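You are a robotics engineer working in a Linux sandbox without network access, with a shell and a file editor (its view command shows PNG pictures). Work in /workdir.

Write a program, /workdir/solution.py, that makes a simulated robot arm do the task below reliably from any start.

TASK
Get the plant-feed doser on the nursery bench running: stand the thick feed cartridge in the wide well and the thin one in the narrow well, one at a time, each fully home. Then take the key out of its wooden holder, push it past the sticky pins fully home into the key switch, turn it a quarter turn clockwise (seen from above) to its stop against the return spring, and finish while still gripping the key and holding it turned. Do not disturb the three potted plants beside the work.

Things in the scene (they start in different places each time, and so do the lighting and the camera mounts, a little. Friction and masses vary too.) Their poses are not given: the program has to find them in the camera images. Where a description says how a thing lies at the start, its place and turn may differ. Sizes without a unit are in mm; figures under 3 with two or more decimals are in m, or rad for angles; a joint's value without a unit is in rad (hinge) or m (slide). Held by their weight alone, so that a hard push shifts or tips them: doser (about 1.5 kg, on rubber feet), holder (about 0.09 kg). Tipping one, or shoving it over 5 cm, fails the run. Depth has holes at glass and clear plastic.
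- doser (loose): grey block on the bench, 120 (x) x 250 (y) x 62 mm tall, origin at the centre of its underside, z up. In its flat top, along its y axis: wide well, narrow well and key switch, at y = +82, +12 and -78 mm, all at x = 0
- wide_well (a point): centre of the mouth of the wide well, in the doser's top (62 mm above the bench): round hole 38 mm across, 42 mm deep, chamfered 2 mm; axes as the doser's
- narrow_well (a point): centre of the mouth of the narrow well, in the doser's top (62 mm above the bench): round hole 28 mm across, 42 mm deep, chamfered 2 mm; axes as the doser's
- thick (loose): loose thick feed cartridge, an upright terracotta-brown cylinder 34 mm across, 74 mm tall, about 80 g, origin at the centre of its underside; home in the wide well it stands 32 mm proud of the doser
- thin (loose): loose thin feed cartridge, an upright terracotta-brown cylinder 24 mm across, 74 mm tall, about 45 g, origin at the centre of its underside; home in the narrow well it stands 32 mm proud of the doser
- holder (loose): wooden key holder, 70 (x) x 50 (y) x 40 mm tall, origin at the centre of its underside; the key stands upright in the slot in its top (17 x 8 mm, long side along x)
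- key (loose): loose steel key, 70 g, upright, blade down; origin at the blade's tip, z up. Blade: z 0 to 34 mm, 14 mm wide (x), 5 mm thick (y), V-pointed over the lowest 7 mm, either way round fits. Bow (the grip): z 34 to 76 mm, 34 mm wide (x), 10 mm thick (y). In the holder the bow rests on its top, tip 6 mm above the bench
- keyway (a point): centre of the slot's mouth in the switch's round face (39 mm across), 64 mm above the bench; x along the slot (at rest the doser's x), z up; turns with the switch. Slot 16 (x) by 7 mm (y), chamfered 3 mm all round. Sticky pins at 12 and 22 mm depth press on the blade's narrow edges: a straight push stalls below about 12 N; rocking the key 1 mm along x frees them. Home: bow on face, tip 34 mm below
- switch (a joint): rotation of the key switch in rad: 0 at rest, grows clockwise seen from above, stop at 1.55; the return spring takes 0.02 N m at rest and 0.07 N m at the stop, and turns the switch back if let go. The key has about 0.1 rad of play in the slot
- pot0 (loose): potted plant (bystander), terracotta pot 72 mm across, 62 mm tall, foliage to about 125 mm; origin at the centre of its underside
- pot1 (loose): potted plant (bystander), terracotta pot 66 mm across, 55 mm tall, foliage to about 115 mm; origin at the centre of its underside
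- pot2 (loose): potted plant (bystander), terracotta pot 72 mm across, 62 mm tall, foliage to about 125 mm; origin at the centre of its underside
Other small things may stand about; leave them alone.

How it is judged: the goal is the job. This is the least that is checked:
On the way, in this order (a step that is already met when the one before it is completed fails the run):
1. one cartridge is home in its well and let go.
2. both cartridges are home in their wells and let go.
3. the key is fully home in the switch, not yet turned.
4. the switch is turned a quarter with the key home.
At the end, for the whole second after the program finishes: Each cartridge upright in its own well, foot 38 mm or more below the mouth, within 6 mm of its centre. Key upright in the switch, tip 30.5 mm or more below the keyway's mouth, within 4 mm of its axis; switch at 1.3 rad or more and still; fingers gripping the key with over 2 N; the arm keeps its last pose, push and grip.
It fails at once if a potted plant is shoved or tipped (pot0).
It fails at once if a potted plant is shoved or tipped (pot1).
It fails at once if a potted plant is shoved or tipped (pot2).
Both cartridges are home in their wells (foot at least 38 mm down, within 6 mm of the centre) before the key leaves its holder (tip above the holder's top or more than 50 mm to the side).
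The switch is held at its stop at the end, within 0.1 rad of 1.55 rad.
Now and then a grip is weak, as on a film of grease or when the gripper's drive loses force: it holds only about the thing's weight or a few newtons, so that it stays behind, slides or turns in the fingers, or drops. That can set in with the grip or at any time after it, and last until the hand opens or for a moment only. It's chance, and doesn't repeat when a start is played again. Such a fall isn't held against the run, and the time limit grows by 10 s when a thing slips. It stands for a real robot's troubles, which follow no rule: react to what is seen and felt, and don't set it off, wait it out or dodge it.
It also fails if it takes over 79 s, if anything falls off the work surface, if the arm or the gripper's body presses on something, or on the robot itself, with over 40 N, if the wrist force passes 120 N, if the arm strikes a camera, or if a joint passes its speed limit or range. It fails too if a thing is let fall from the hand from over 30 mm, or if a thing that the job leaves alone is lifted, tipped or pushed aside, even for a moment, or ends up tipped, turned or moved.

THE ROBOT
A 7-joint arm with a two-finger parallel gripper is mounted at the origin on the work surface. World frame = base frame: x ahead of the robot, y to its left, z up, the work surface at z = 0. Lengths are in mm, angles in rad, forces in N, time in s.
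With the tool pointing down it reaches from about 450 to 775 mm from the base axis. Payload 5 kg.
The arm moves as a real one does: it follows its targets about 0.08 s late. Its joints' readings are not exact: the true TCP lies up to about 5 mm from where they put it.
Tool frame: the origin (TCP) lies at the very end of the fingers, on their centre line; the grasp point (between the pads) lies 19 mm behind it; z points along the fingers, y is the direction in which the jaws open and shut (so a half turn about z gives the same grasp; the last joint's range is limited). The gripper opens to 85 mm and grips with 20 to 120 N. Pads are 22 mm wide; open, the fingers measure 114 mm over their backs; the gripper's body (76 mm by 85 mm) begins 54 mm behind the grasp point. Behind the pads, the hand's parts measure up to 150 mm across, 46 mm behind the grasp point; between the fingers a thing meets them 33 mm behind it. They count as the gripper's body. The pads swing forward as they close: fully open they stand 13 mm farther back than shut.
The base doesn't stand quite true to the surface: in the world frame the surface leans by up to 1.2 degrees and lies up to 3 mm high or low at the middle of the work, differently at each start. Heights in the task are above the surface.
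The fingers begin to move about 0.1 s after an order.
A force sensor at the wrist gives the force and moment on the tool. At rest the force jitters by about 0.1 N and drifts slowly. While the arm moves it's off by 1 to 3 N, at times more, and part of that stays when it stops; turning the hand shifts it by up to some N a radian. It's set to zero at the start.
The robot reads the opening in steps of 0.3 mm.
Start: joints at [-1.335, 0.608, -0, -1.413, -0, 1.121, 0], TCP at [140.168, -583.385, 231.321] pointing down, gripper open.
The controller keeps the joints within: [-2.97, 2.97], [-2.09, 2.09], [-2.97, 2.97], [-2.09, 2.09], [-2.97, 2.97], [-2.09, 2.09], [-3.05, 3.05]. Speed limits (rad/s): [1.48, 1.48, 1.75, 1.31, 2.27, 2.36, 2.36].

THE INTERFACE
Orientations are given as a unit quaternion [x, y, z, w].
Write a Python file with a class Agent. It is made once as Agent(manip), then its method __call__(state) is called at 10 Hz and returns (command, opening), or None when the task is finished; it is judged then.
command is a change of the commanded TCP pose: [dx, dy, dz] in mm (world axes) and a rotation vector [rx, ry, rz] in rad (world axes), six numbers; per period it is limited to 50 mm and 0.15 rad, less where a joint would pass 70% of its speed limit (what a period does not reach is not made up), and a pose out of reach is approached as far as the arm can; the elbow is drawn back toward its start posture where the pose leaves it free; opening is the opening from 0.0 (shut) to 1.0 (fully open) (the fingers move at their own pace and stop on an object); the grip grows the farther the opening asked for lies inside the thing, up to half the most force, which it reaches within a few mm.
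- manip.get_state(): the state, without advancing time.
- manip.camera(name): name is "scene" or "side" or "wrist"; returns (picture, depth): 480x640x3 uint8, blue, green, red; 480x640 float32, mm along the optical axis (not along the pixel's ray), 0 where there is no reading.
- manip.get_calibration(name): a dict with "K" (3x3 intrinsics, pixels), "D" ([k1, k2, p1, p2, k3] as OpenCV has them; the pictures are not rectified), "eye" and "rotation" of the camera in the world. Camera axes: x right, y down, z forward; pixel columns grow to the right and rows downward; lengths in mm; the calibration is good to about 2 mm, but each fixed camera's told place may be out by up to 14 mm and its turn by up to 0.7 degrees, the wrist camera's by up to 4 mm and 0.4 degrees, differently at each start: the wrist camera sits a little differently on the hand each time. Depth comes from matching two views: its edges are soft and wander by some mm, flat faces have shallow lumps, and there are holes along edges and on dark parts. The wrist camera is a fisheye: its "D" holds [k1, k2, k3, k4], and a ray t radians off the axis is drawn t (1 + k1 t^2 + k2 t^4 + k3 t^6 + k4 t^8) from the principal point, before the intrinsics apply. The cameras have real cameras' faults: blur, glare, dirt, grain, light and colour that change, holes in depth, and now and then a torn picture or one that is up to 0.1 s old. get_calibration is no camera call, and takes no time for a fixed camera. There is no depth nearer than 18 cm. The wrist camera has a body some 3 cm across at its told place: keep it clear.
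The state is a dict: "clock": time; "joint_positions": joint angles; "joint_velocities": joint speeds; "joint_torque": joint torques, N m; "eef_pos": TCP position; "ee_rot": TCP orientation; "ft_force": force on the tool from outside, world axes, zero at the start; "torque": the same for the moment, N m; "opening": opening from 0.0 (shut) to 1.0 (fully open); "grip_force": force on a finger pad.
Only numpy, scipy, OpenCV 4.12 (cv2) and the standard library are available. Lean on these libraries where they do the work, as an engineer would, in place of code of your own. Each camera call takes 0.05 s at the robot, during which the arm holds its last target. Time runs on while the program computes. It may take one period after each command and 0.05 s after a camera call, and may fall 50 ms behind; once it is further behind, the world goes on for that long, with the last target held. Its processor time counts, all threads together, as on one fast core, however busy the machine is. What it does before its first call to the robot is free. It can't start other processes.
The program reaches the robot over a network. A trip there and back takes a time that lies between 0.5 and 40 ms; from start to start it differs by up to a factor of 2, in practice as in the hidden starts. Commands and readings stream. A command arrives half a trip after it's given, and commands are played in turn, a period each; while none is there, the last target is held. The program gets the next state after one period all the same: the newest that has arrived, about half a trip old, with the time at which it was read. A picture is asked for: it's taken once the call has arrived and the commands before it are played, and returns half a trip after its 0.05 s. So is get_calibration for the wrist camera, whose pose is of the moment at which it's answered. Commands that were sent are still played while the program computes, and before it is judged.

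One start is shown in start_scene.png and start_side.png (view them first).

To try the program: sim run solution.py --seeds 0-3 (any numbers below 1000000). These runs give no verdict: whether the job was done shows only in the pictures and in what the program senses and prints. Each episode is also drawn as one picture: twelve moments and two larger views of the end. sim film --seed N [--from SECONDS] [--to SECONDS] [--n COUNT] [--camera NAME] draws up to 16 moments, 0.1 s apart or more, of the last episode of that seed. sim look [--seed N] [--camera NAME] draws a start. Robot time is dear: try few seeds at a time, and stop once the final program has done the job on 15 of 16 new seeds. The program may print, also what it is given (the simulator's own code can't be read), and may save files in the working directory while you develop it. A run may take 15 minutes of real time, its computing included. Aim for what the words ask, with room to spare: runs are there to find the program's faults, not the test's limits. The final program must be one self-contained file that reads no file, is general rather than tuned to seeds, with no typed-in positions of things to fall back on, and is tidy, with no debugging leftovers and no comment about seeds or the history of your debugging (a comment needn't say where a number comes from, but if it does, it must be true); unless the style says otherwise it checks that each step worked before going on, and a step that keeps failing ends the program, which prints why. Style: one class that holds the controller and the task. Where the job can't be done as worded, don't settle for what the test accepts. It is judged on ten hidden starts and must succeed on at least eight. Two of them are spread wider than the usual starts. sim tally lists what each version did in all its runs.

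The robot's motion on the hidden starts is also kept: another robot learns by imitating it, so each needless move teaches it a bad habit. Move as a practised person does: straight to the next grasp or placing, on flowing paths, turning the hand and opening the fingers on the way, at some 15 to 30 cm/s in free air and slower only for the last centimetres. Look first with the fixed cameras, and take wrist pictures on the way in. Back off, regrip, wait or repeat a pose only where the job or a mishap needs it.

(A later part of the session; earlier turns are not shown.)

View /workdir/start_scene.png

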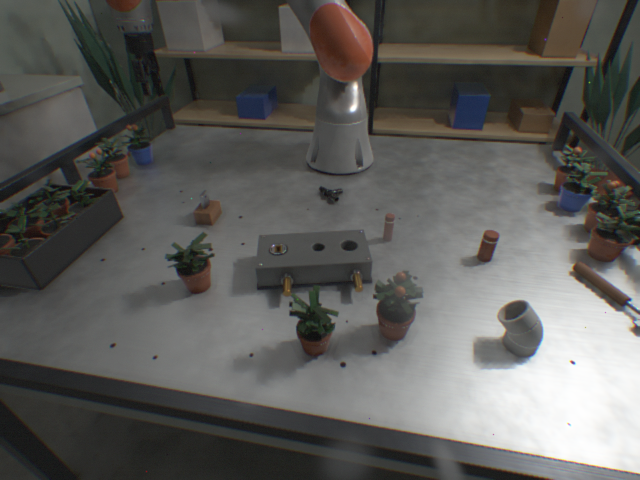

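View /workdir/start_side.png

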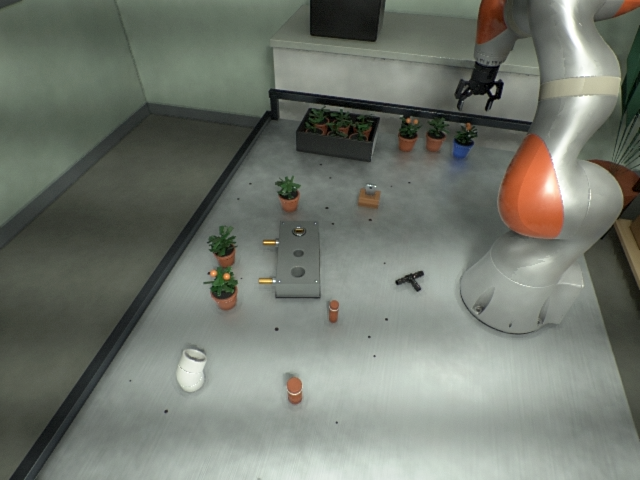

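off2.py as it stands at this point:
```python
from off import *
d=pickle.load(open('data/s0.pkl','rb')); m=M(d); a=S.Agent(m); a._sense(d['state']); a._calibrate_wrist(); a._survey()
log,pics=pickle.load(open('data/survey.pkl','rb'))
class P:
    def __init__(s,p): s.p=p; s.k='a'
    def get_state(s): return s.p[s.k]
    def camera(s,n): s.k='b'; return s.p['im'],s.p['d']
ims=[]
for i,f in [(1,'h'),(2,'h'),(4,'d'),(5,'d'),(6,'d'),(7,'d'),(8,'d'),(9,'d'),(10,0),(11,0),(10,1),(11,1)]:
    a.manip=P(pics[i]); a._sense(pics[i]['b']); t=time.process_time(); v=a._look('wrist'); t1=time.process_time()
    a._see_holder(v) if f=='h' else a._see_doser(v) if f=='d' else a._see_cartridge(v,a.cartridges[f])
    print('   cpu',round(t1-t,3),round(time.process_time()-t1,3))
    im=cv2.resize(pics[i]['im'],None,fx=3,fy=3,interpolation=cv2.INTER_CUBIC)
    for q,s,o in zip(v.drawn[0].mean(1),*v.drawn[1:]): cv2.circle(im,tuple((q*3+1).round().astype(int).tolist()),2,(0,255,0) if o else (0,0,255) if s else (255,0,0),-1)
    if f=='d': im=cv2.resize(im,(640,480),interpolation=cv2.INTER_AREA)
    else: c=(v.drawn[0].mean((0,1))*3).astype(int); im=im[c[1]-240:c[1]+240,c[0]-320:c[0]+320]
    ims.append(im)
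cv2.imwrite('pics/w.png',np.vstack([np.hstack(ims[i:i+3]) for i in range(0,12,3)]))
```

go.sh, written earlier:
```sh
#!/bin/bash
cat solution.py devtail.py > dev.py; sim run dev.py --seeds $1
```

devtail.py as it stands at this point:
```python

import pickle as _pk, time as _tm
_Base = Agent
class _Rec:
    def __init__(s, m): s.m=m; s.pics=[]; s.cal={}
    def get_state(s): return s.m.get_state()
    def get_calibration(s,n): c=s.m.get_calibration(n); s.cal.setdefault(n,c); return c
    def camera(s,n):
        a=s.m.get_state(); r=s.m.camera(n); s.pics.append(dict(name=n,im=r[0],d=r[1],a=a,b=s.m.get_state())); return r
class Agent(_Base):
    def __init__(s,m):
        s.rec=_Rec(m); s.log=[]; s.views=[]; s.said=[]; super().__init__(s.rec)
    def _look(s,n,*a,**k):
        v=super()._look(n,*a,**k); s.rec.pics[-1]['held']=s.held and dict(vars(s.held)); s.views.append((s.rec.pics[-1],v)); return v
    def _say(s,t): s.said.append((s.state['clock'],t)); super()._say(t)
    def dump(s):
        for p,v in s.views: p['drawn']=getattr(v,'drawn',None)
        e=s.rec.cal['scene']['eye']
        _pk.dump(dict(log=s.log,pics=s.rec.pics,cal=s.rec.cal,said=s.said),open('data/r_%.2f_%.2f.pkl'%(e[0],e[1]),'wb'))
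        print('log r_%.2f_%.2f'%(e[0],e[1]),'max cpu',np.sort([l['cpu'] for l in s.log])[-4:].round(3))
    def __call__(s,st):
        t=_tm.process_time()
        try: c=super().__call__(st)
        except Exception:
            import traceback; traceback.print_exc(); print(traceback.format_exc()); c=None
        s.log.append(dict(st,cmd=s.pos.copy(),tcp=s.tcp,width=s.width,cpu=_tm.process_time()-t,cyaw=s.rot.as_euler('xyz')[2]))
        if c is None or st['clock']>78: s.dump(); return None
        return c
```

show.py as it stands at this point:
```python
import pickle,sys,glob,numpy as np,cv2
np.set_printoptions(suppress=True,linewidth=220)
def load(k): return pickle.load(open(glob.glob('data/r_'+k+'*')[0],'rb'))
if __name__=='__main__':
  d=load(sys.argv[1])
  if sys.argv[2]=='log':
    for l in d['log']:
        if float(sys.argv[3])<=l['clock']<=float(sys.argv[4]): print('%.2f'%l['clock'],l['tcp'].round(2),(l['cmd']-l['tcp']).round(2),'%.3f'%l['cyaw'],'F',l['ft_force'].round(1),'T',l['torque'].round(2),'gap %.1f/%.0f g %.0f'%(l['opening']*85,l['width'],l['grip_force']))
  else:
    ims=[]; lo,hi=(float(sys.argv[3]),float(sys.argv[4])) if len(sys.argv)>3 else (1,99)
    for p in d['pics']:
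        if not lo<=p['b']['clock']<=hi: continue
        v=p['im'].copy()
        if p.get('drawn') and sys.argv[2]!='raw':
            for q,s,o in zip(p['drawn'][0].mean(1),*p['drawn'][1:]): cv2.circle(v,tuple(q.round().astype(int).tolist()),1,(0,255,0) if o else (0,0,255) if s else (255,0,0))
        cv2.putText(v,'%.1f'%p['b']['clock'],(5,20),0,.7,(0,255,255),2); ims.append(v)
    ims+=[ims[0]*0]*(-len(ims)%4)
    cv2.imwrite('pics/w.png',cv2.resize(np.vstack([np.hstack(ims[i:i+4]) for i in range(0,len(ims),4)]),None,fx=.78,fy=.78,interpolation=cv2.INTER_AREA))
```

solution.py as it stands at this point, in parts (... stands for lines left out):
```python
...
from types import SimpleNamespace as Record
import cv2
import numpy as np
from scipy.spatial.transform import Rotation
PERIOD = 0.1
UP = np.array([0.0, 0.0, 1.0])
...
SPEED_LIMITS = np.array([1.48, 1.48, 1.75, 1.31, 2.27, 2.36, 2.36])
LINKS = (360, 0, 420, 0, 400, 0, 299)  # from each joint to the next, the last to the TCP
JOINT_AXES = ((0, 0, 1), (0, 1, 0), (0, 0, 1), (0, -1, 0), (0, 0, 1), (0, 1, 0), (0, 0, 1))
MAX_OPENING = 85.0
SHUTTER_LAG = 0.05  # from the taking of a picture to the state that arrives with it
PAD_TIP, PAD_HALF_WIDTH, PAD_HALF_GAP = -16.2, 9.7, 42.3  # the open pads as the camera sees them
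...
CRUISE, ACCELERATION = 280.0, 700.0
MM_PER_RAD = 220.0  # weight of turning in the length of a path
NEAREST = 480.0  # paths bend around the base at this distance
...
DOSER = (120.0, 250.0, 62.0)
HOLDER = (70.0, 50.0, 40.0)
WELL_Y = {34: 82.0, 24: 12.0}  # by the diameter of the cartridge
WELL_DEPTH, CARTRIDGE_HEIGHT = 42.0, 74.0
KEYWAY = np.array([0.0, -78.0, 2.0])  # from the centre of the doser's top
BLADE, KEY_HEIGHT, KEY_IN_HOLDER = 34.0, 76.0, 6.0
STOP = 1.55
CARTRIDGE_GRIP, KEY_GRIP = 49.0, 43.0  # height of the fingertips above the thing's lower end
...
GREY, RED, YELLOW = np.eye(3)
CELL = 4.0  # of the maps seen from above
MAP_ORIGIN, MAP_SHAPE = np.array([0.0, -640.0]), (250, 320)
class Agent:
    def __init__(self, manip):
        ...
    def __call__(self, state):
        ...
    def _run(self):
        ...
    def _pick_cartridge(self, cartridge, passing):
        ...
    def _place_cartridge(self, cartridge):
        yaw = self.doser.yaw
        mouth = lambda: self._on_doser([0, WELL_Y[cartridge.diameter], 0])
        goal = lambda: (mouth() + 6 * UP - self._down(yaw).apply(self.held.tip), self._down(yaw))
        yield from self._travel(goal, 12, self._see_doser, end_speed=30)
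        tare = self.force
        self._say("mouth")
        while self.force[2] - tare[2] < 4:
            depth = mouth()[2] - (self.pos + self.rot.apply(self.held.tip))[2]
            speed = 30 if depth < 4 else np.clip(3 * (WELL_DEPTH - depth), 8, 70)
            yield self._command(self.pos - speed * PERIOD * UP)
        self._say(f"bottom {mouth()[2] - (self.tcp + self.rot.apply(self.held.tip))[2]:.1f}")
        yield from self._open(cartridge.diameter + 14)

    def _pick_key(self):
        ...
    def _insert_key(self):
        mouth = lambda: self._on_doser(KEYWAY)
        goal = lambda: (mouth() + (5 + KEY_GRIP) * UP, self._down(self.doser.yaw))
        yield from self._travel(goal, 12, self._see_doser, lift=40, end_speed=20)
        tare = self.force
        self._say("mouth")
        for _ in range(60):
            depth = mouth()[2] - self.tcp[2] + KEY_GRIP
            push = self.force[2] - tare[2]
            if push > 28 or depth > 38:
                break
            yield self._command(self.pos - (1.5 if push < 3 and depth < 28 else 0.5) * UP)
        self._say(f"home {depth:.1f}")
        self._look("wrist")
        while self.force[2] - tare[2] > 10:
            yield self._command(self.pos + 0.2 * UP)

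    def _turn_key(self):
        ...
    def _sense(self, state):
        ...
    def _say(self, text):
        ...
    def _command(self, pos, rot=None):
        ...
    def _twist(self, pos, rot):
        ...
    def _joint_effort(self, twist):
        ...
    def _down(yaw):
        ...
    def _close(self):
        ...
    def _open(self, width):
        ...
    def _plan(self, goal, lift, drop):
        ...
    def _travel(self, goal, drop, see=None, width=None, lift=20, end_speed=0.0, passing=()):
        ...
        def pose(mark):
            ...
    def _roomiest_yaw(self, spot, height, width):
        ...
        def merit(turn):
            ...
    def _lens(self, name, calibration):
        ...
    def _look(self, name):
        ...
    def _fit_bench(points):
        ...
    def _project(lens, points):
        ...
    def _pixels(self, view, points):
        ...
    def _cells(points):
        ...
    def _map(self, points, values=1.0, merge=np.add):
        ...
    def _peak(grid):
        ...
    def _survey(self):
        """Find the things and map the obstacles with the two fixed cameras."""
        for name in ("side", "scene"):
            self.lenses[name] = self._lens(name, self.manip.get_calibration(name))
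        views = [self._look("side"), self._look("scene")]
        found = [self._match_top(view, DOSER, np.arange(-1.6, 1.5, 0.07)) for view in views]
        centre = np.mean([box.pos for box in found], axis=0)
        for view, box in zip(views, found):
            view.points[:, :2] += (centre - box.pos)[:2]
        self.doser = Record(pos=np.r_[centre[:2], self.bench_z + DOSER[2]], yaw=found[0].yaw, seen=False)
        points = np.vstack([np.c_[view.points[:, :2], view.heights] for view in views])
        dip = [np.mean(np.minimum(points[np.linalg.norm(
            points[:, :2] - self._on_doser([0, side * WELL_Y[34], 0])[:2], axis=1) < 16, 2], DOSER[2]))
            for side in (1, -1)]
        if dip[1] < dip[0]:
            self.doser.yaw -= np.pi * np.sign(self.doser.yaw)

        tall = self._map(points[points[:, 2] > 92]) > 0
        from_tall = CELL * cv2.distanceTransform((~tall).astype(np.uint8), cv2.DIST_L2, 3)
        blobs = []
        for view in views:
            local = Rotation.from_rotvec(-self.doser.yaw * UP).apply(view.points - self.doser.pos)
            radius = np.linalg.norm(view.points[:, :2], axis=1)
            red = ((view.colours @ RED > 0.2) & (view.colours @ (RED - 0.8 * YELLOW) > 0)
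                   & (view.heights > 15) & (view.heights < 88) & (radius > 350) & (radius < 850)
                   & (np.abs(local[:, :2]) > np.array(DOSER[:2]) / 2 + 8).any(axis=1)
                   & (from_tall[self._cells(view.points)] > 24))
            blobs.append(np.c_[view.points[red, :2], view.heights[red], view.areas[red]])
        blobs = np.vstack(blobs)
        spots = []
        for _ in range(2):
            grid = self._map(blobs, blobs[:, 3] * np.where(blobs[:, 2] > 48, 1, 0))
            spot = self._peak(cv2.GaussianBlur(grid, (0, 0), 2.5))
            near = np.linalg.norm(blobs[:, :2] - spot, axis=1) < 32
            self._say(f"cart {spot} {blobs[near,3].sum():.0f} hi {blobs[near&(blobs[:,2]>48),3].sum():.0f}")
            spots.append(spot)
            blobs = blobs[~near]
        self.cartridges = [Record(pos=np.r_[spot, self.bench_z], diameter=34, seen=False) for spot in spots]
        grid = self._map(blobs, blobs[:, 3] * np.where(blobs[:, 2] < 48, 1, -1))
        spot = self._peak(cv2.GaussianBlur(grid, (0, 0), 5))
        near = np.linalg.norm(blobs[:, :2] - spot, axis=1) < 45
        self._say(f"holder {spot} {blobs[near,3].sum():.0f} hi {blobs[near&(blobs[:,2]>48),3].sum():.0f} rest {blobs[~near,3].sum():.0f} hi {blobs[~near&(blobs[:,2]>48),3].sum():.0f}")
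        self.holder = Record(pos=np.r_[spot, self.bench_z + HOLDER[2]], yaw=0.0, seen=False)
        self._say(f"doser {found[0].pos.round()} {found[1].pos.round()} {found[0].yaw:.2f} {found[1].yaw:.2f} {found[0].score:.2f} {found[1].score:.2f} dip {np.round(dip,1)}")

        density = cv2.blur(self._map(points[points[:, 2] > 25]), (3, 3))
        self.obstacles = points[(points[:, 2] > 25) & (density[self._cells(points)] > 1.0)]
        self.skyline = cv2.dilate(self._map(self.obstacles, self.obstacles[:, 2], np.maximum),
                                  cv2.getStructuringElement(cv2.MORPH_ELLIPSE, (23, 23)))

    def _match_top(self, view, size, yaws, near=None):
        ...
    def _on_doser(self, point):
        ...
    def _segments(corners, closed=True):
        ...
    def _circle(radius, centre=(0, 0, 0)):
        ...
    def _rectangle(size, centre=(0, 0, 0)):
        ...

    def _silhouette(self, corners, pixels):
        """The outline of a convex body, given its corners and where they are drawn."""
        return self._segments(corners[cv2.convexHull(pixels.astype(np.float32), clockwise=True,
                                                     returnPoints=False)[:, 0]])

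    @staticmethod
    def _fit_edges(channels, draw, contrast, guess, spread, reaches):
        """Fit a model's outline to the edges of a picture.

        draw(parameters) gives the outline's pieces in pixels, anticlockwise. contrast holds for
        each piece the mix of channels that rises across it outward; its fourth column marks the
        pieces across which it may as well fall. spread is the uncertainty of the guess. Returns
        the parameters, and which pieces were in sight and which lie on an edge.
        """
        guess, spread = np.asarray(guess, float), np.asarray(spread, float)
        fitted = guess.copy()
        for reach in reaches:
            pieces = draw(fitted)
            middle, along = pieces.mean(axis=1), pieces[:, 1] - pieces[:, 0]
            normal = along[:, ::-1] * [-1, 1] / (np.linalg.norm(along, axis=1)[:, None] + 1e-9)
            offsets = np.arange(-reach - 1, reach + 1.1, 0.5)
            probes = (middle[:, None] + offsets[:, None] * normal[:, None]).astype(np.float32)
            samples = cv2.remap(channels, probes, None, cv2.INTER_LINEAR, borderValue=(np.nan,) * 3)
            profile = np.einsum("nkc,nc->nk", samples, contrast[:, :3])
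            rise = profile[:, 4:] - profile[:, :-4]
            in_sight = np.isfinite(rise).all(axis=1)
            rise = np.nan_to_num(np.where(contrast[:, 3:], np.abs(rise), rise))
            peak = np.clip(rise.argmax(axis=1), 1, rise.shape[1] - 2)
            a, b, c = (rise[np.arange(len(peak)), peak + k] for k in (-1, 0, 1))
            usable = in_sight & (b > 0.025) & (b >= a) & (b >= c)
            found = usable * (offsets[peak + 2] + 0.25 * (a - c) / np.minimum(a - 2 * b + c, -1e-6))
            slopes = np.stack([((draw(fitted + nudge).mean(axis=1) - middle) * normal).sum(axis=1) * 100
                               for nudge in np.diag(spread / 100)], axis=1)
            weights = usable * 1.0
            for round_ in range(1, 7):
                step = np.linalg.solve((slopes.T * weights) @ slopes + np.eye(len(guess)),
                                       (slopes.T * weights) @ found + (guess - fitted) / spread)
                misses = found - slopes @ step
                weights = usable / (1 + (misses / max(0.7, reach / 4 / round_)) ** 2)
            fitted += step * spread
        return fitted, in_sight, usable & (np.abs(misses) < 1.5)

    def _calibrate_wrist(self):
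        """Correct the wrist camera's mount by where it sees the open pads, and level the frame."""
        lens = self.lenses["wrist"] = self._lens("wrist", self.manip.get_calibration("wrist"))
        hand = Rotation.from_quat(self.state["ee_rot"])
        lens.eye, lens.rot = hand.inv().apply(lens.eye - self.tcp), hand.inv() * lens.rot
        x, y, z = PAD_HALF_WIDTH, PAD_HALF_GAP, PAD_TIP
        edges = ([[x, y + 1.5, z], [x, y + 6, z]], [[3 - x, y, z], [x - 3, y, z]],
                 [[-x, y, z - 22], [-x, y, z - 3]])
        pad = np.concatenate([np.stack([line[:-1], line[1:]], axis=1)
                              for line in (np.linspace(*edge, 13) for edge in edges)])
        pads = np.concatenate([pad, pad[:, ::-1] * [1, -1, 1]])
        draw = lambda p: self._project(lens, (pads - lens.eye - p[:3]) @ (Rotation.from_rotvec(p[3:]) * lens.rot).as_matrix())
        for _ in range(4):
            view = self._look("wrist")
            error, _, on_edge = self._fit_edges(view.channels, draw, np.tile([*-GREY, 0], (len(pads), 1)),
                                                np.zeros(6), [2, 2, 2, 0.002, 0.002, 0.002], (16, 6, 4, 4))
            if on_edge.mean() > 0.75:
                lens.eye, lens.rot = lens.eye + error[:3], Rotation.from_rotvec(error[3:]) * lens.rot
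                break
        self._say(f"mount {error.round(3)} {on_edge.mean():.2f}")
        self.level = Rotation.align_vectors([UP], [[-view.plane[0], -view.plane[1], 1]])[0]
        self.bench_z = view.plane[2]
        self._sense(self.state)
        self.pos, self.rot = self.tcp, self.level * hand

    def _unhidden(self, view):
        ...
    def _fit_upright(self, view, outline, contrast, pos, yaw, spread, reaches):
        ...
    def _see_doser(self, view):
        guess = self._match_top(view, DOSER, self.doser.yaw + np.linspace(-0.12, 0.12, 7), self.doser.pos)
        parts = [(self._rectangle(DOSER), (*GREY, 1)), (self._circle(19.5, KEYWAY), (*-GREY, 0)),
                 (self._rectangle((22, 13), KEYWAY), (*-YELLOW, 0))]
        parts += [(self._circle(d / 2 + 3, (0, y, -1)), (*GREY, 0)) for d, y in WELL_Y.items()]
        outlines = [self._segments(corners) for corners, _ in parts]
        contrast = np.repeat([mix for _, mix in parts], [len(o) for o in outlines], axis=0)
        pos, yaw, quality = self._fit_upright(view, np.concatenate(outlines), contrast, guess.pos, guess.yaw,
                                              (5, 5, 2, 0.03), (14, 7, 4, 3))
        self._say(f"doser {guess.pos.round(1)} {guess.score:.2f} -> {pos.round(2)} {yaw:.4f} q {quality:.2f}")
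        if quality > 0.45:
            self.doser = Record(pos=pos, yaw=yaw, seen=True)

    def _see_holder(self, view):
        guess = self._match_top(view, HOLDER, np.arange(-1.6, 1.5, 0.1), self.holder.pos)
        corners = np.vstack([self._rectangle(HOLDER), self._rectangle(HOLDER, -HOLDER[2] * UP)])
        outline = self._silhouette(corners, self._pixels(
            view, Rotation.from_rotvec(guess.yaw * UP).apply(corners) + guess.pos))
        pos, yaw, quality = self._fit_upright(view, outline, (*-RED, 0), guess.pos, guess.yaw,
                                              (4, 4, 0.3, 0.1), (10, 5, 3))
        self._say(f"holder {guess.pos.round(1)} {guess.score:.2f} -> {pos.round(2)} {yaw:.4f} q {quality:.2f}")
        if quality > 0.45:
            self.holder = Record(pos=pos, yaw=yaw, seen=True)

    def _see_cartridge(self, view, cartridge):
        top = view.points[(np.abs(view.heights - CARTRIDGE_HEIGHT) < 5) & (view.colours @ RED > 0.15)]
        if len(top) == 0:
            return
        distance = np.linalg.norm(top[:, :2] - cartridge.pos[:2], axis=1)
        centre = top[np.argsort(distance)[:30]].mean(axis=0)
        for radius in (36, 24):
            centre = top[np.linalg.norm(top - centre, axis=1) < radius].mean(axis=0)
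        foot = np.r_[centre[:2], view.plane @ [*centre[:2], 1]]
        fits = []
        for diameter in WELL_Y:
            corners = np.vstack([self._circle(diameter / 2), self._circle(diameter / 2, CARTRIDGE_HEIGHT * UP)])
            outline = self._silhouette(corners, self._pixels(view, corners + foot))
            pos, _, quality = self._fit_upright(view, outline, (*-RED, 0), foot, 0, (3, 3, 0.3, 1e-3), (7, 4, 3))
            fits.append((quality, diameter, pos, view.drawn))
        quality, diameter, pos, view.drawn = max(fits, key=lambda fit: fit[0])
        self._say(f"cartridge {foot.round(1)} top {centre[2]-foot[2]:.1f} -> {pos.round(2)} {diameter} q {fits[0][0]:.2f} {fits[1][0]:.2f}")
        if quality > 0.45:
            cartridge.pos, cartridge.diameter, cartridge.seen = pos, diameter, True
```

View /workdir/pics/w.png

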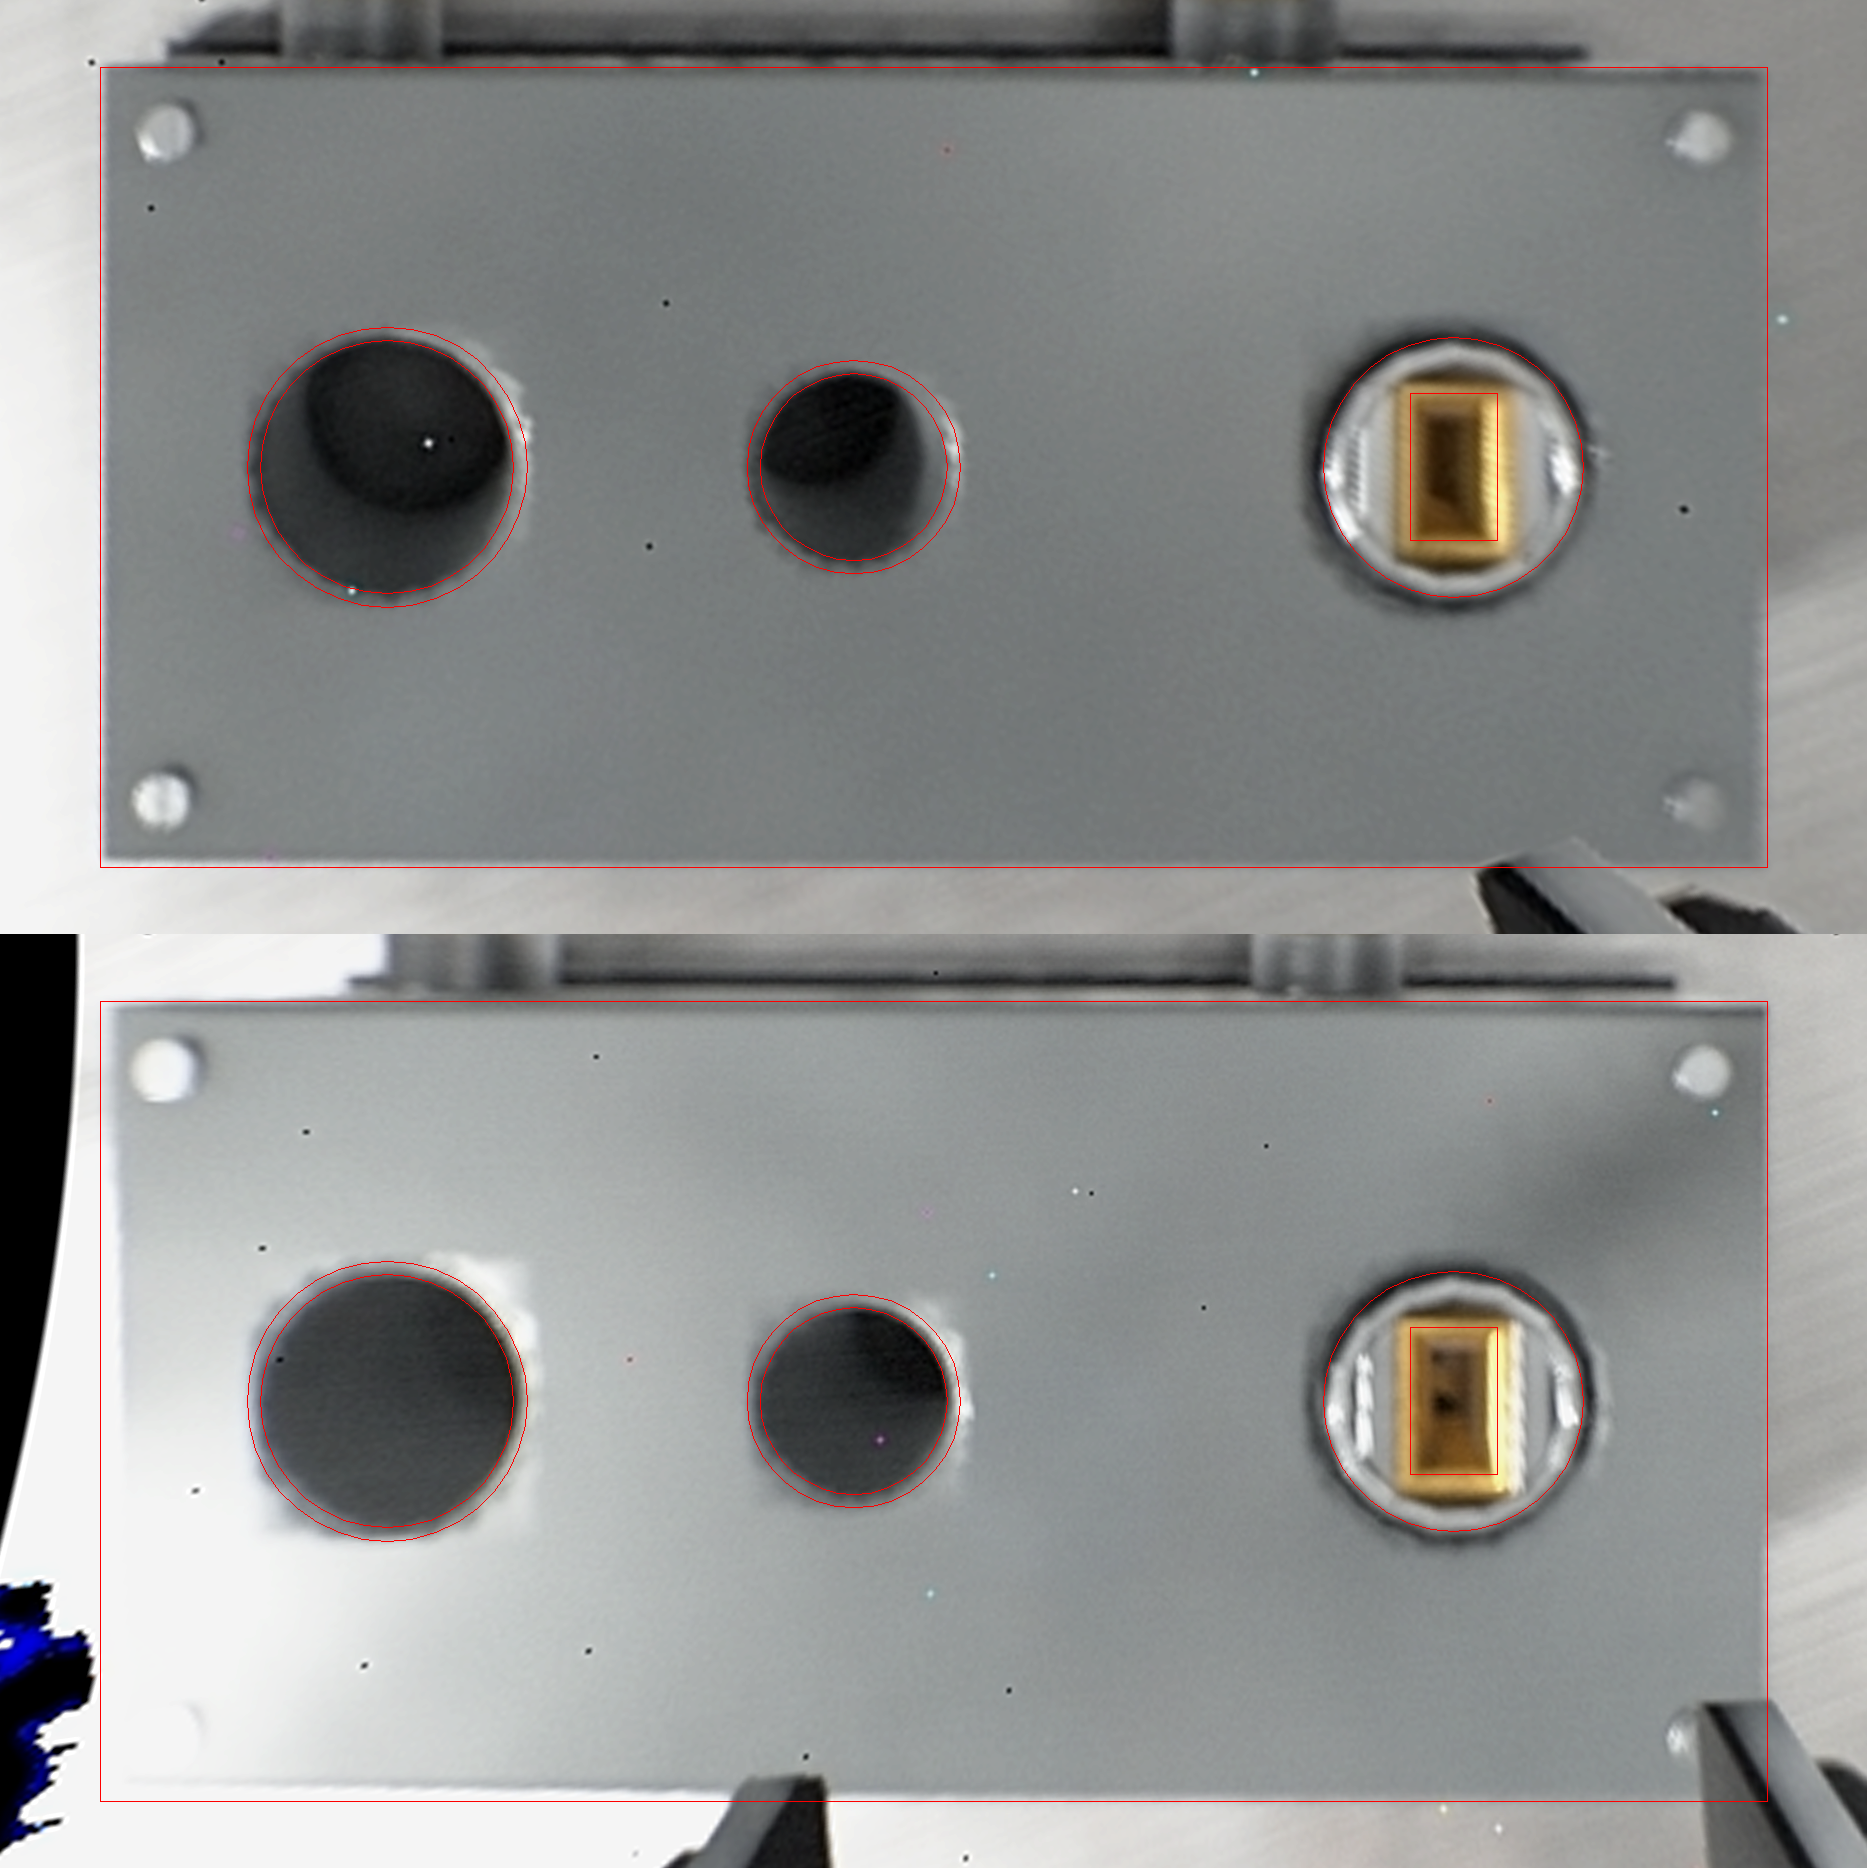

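```bash
cd /workdir; python3 - <<'E'
s=open('solution.py').read()
def rep(a,b):
    global s
    assert a in s,a
    s=s.replace(a,b)
rep('''        guess, spread = np.asarray(guess, float), np.asarray(spread, float)
        fitted = guess.copy()
        for reach in reaches:
            pieces = draw(fitted)
''','''        guess, spread = np.asarray(guess, float), np.asarray(spread, float)
        fitted = guess.copy()
        for reach in reaches:
            pieces = draw(fitted)
''')
rep('''            weights = usable * 1.0
''','''            slopes = np.c_[slopes, np.full(len(slopes), bleed)]
            pull = np.r_[(guess - fitted) / spread, 0]
            weights = usable * 1.0
''')
rep('''np.eye(len(guess)),
                                       (slopes.T * weights) @ found + (guess - fitted) / spread)''','''np.eye(len(pull)),
                                       (slopes.T * weights) @ found + pull)''')
rep("max(0.7, reach / 4 / round_)","max(1.0, reach / 2 / round_)")
rep("fitted += step * spread","fitted += step[:-1] * spread")
rep("guess, spread, reaches):\n        \"\"\"Fit a model","guess, spread, reaches, bleed=1.0):\n        \"\"\"Fit a model")
rep("(16, 6, 4, 4))","(16, 6, 4, 4), 0)")
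rep("(22, 13), KEYWAY","(28, 19), KEYWAY")
rep("self._circle(d / 2 + 3, (0, y, -1))","self._circle(d / 2 + 2.7, (0, y, -1))")
rep("(5, 5, 2, 0.03), (14, 7, 4, 3)","(5, 5, 0.1, 0.03), (14, 7, 4, 4)")
rep("(4, 4, 0.3, 0.1), (10, 5, 3)","(4, 4, 0.1, 0.1), (10, 5, 4)")
rep("(3, 3, 0.3, 1e-3), (7, 4, 3)","(3, 3, 0.1, 1e-3), (7, 5, 4)")
rep("speed = 30 if depth < 4 else np.clip(3 * (WELL_DEPTH - depth), 8, 70)","speed = 10 if depth < 4 else np.clip(3 * (WELL_DEPTH - 3 - depth), 5, 70)\n            if depth > 46 or self.gap < 10: raise RuntimeError('lost')")
rep("12, self._see_doser, end_speed=30","12, self._see_doser, end_speed=10")
rep("(1.5 if push < 3 and depth < 28 else 0.5)","(0.7 if push < 3 and depth < 30 else 0.3)")
rep("for _ in range(60):","for _ in range(120):")
rep('''        yield from self._open(cartridge''','''        for _ in range(4): yield self._command(self.pos)
        yield from self._open(cartridge''')
rep("(radius < 850)","(radius < 800) & (np.abs(view.points[:,1])<630)")
open('solution.py','w').write(s)
E
cat > devtail.py <<'E'

import pickle as _pk, time as _tm, os as _os
_Base = Agent
class _Rec:
    def __init__(s, m):
        s.m=m; e=m.get_calibration('scene')['eye']; s.name='r_%.2f_%.2f'%(e[0],e[1]); s.f=open('data/'+s.name+'.pkl','wb'); print('log',s.name); s.pic=None
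    def put(s,k,v): _pk.dump((k,v),s.f); s.f.flush()
    def get_state(s): return s.m.get_state()
    def get_calibration(s,n): c=s.m.get_calibration(n); s.put('cal',(n,c)); return c
    def camera(s,n):
        a=s.m.get_state(); r=s.m.camera(n); s.pic=dict(name=n,im=r[0],d=r[1].astype('f4'),a=a,b=s.m.get_state()); return r
class Agent(_Base):
    def __init__(s,m):
        s.rec=_Rec(m); s.views=[]; super().__init__(s.rec)
    def _look(s,n,*a,**k):
        v=super()._look(n,*a,**k); p=s.rec.pic; p['me']={k:_pk.dumps(getattr(s,k)) for k in ('held','doser','holder','cartridges','key','level','bench_z') if hasattr(s,k)}; s.views.append((p,v)); return v
    def _say(s,t): s.rec.put('said',(s.state['clock'],t)); super()._say(t)
    def __call__(s,st):
        t=_tm.process_time()
        try: c=super().__call__(st)
        except Exception:
            import traceback; print(traceback.format_exc()); c=None
        for p,v in s.views: p['drawn']=getattr(v,'drawn',None); s.rec.put('pics',p)
        s.views=[]
        s.rec.put('log',dict(st,cmd=s.pos.copy(),tcp=s.tcp,width=s.width,cpu=_tm.process_time()-t,cyaw=s.rot.as_euler('xyz')[2]))
        return c
E
python3 - <<'E'
s=open('show.py').read()
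s=s.replace("def load(k): return pickle.load(open(glob.glob('data/r_'+k+'*')[0],'rb'))","""def load(k):
    f=open(glob.glob('data/r_'+k+'*')[0],'rb'); d=dict(log=[],pics=[],said=[],cal=[])
    while True:
        try: k,v=pickle.load(f); d[k].append(v)
        except Exception: return d""")
open('show.py','w').write(s)
E
OMP_NUM_THREADS=1 python3 off2.py | grep -v cpu; ./go.sh 0-1
```

```text
[  0.0 s] mount [ 1.464 -0.871  1.042 -0.002  0.     0.003] 1.00
[  0.0 s] cart [586. 266.] 1868 hi 1239
[  0.0 s] cart [538. 330.] 1890 hi 877
[  0.0 s] holder [ 514. -302.] 4993 hi 144 rest 1599 hi 198
[  0.0 s] doser [498.  14.  42.] [502.  14.  77.] -0.41 -0.41 0.66 0.71 dip [45.  61.2]
[  2.8 s] holder [ 510.  -318.    44.8] 0.72 -> [ 511.   -317.15   44.77] 0.5118 q 1.00
[  4.1 s] holder [ 514.  -318.    44.2] 0.61 -> [ 511.1  -317.31   44.18] 0.5106 q 1.00
[  5.9 s] doser [506.   10.   66.6] 0.77 -> [504.41  12.22  66.69] -0.3763 q 0.68
[  6.3 s] doser [506.   10.   66.6] 0.75 -> [505.51  12.2   66.55] -0.3823 q 0.66
[  6.7 s] doser [506.   10.   66.5] 0.74 -> [505.72  11.17  66.47] -0.3850 q 0.72
[  7.4 s] doser [506.   10.   66.5] 0.74 -> [505.93  11.61  66.41] -0.3857 q 0.75
[  8.7 s] doser [506.   10.   66.1] 0.74 -> [505.44  11.32  66.18] -0.3847 q 0.54
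[ 10.2 s] doser [506.   14.   65.8] 0.71 -> [505.91  11.93  65.71] -0.3828 q 0.73
[ 12.1 s] cartridge [595.6 261.2   4.2] top 73.4 -> [595.75 259.54   4.23] 34 q 0.91 0.22
[ 13.8 s] cartridge [595.8 261.7   3.8] top 73.3 -> [595.7  259.62   3.81] 34 q 0.88 0.22
[ 12.1 s] cartridge [544.4 331.    4.4] top 72.9 -> [543.83 330.16   4.43] 24 q 0.30 0.74
[ 13.8 s] cartridge [544.2 330.7   4. ] top 73.2 -> [543.91 330.23   4.02] 24 q 0.22 0.68
seed 0: ran (18.84 s, 0.35 s of it while the program computed)
  peaks (forces smoothed over 0.04 s; joint_speed as a share of its limit): {'wrist_N': 30.65, 'joint_speed': 0.43}
  printed:
    log r_1216.88_164.95
    [  0.0 s] mount [ 1.47  -0.871  1.042 -0.002  0.     0.003] 1.00
    [  0.0 s] cart [586. 266.] 1875 hi 1235
    [  0.0 s] cart [538. 330.] 1934 hi 920
    [  0.0 s] holder [ 514. -302.] 4959 hi 143 rest 1108 hi 96
    [  0.0 s] doser [498.  14.  42.] [502.  14.  77.] -0.41 -0.41 0.65 0.70 dip [47.2 61.6]
    [  2.5 s] holder [ 514.  -318.    45.1] 0.79 -> [ 512.15 -315.58   45.06] 0.5195 q 1.00
    [  4.4 s] cartridge [596.9 257.4   3.4] top 73.5 -> [595.92 258.47   3.4 ] 34 q 0.95 0.28
    [  4.7 s] cartridge [597.5 257.4   2.9] top 73.5 -> [596.17 257.64   2.86] 34 q 0.89 0.26
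    [  5.8 s] gripped 32.1 [ 0. -0. 49.]
    [  6.7 s] doser [506.   14.   65.9] 0.74 -> [508.21  11.4   65.92] -0.3883 q 0.66
    [  7.1 s] doser [506.    6.   65.4] 0.67 -> [509.39  10.37  65.35] -0.4208 q 0.51
    [  7.7 s] mouth
    [  8.4 s] bottom -0.0
    [ 10.0 s] cartridge [544.4 328.7   3.7] top 73.1 -> [543.72 329.74   3.72] 24 q 0.00 0.90
    [ 10.3 s] cartridge [544.8 328.8   3.1] top 73.0 -> [543.63 329.33   3.05] 24 q 0.37 0.90
    [ 11.5 s] gripped 21.9 [ 0. -0. 49.]
    [ 12.9 s] doser [506.   10.   66.3] 0.69 -> [505.82  11.96  66.24] -0.3844 q 0.62
    [ 13.2 s] doser [510.   10.   66.4] 0.64 -> [508.46   9.63  66.4 ] -0.3986 q 0.46
    [ 13.8 s] mouth
    [ 17.5 s] giving up: lost
seed 1: ran (36.99 s, 0.35 s of it while the program computed)
  peaks (forces smoothed over 0.04 s; joint_speed as a share of its limit): {'wrist_N': 25.65, 'joint_speed': 0.34}
  printed:
    log r_1231.96_153.17
    [  0.0 s] mount [ 9.710e-01  2.746e+00  3.500e-01 -1.000e-03  0.000e+00  1.000e-03] 1.00
    [  0.0 s] cart [526. 346.] 3275 hi 1796
    [  0.0 s] cart [594. 358.] 2066 hi 905
    [  0.0 s] holder [ 574. -390.] 5642 hi 40 rest 2200 hi 215
    [  0.0 s] doser [638.  46.  65.] [650.  46.  64.] 0.36 0.36 0.69 0.73 dip [48.  61.7]
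    [  2.4 s] holder [ 554.  -406.    51.3] 0.21 -> [ 553.64 -408.24   51.3 ] 1.0133 q 0.03
    [  4.7 s] cartridge [527.4 342.7  11.4] top 73.7 -> [526.47 343.09  11.42] 34 q 0.86 0.20
    [  5.0 s] cartridge [528.2 343.7  11.6] top 73.7 -> [526.63 343.07  11.55] 34 q 0.92 0.35
    [  6.2 s] gripped 32.1 [-0. -0. 49.]
    [  7.3 s] doser [646.  46.  74.] 0.76 -> [646.8   48.32  74.06] 0.3568 q 0.55
    [  7.7 s] doser [646.   46.   74.1] 0.65 -> [647.74  45.73  74.22] 0.3262 q 0.47
    [  8.3 s] mouth
    [  9.0 s] bottom 0.0
    [ 10.5 s] cartridge [593.6 360.2  11. ] top 73.5 -> [592.16 360.16  10.96] 24 q 0.28 0.85
    [ 10.9 s] cartridge [593.1 364.2   4.5] top 73.6 -> [591.76 363.91   4.45] 24 q 0.00 0.91
    [ 12.1 s] gripped 22.5 [-0. -0. 49.]
    [ 13.5 s] doser [646.   42.   73.9] 0.67 -> [648.64  46.15  73.98] 0.3095 q 0.48
    [ 13.9 s] doser [650.   34.   65.5] 0.63 -> [647.26  36.33  65.59] 0.3426 q 0.49
    [ 14.6 s] mouth
    [ 15.2 s] bottom -1.1
    [ 17.5 s] holder [ 570.  -402.    51.8] 0.61 -> [ 566.01 -404.43   51.79] -0.4916 q 0.73
    [ 18.3 s] holder [ 578.  -406.    51.6] 0.66 -> [ 579.18 -400.1    51.6 ] 1.0815 q 0.43
    [ 19.6 s] gripped 8.9
    [ 21.3 s] doser [646.   38.   73.1] 0.63 -> [643.54  44.24  73.14] 0.3599 q 0.71
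    [ 21.8 s] doser [646.   42.   73.6] 0.64 -> [647.64  46.95  73.64] 0.3610 q 0.45
    [ 22.4 s] mouth
    [ 30.6 s] home 38.2
    [ 35.1 s] turned 1.83
    [ 35.6 s] done
seed 0 drawn, picture: /workdir/pics/film_13_0.png
seed 1 drawn, picture: /workdir/pics/film_13_1.png
2 run
```

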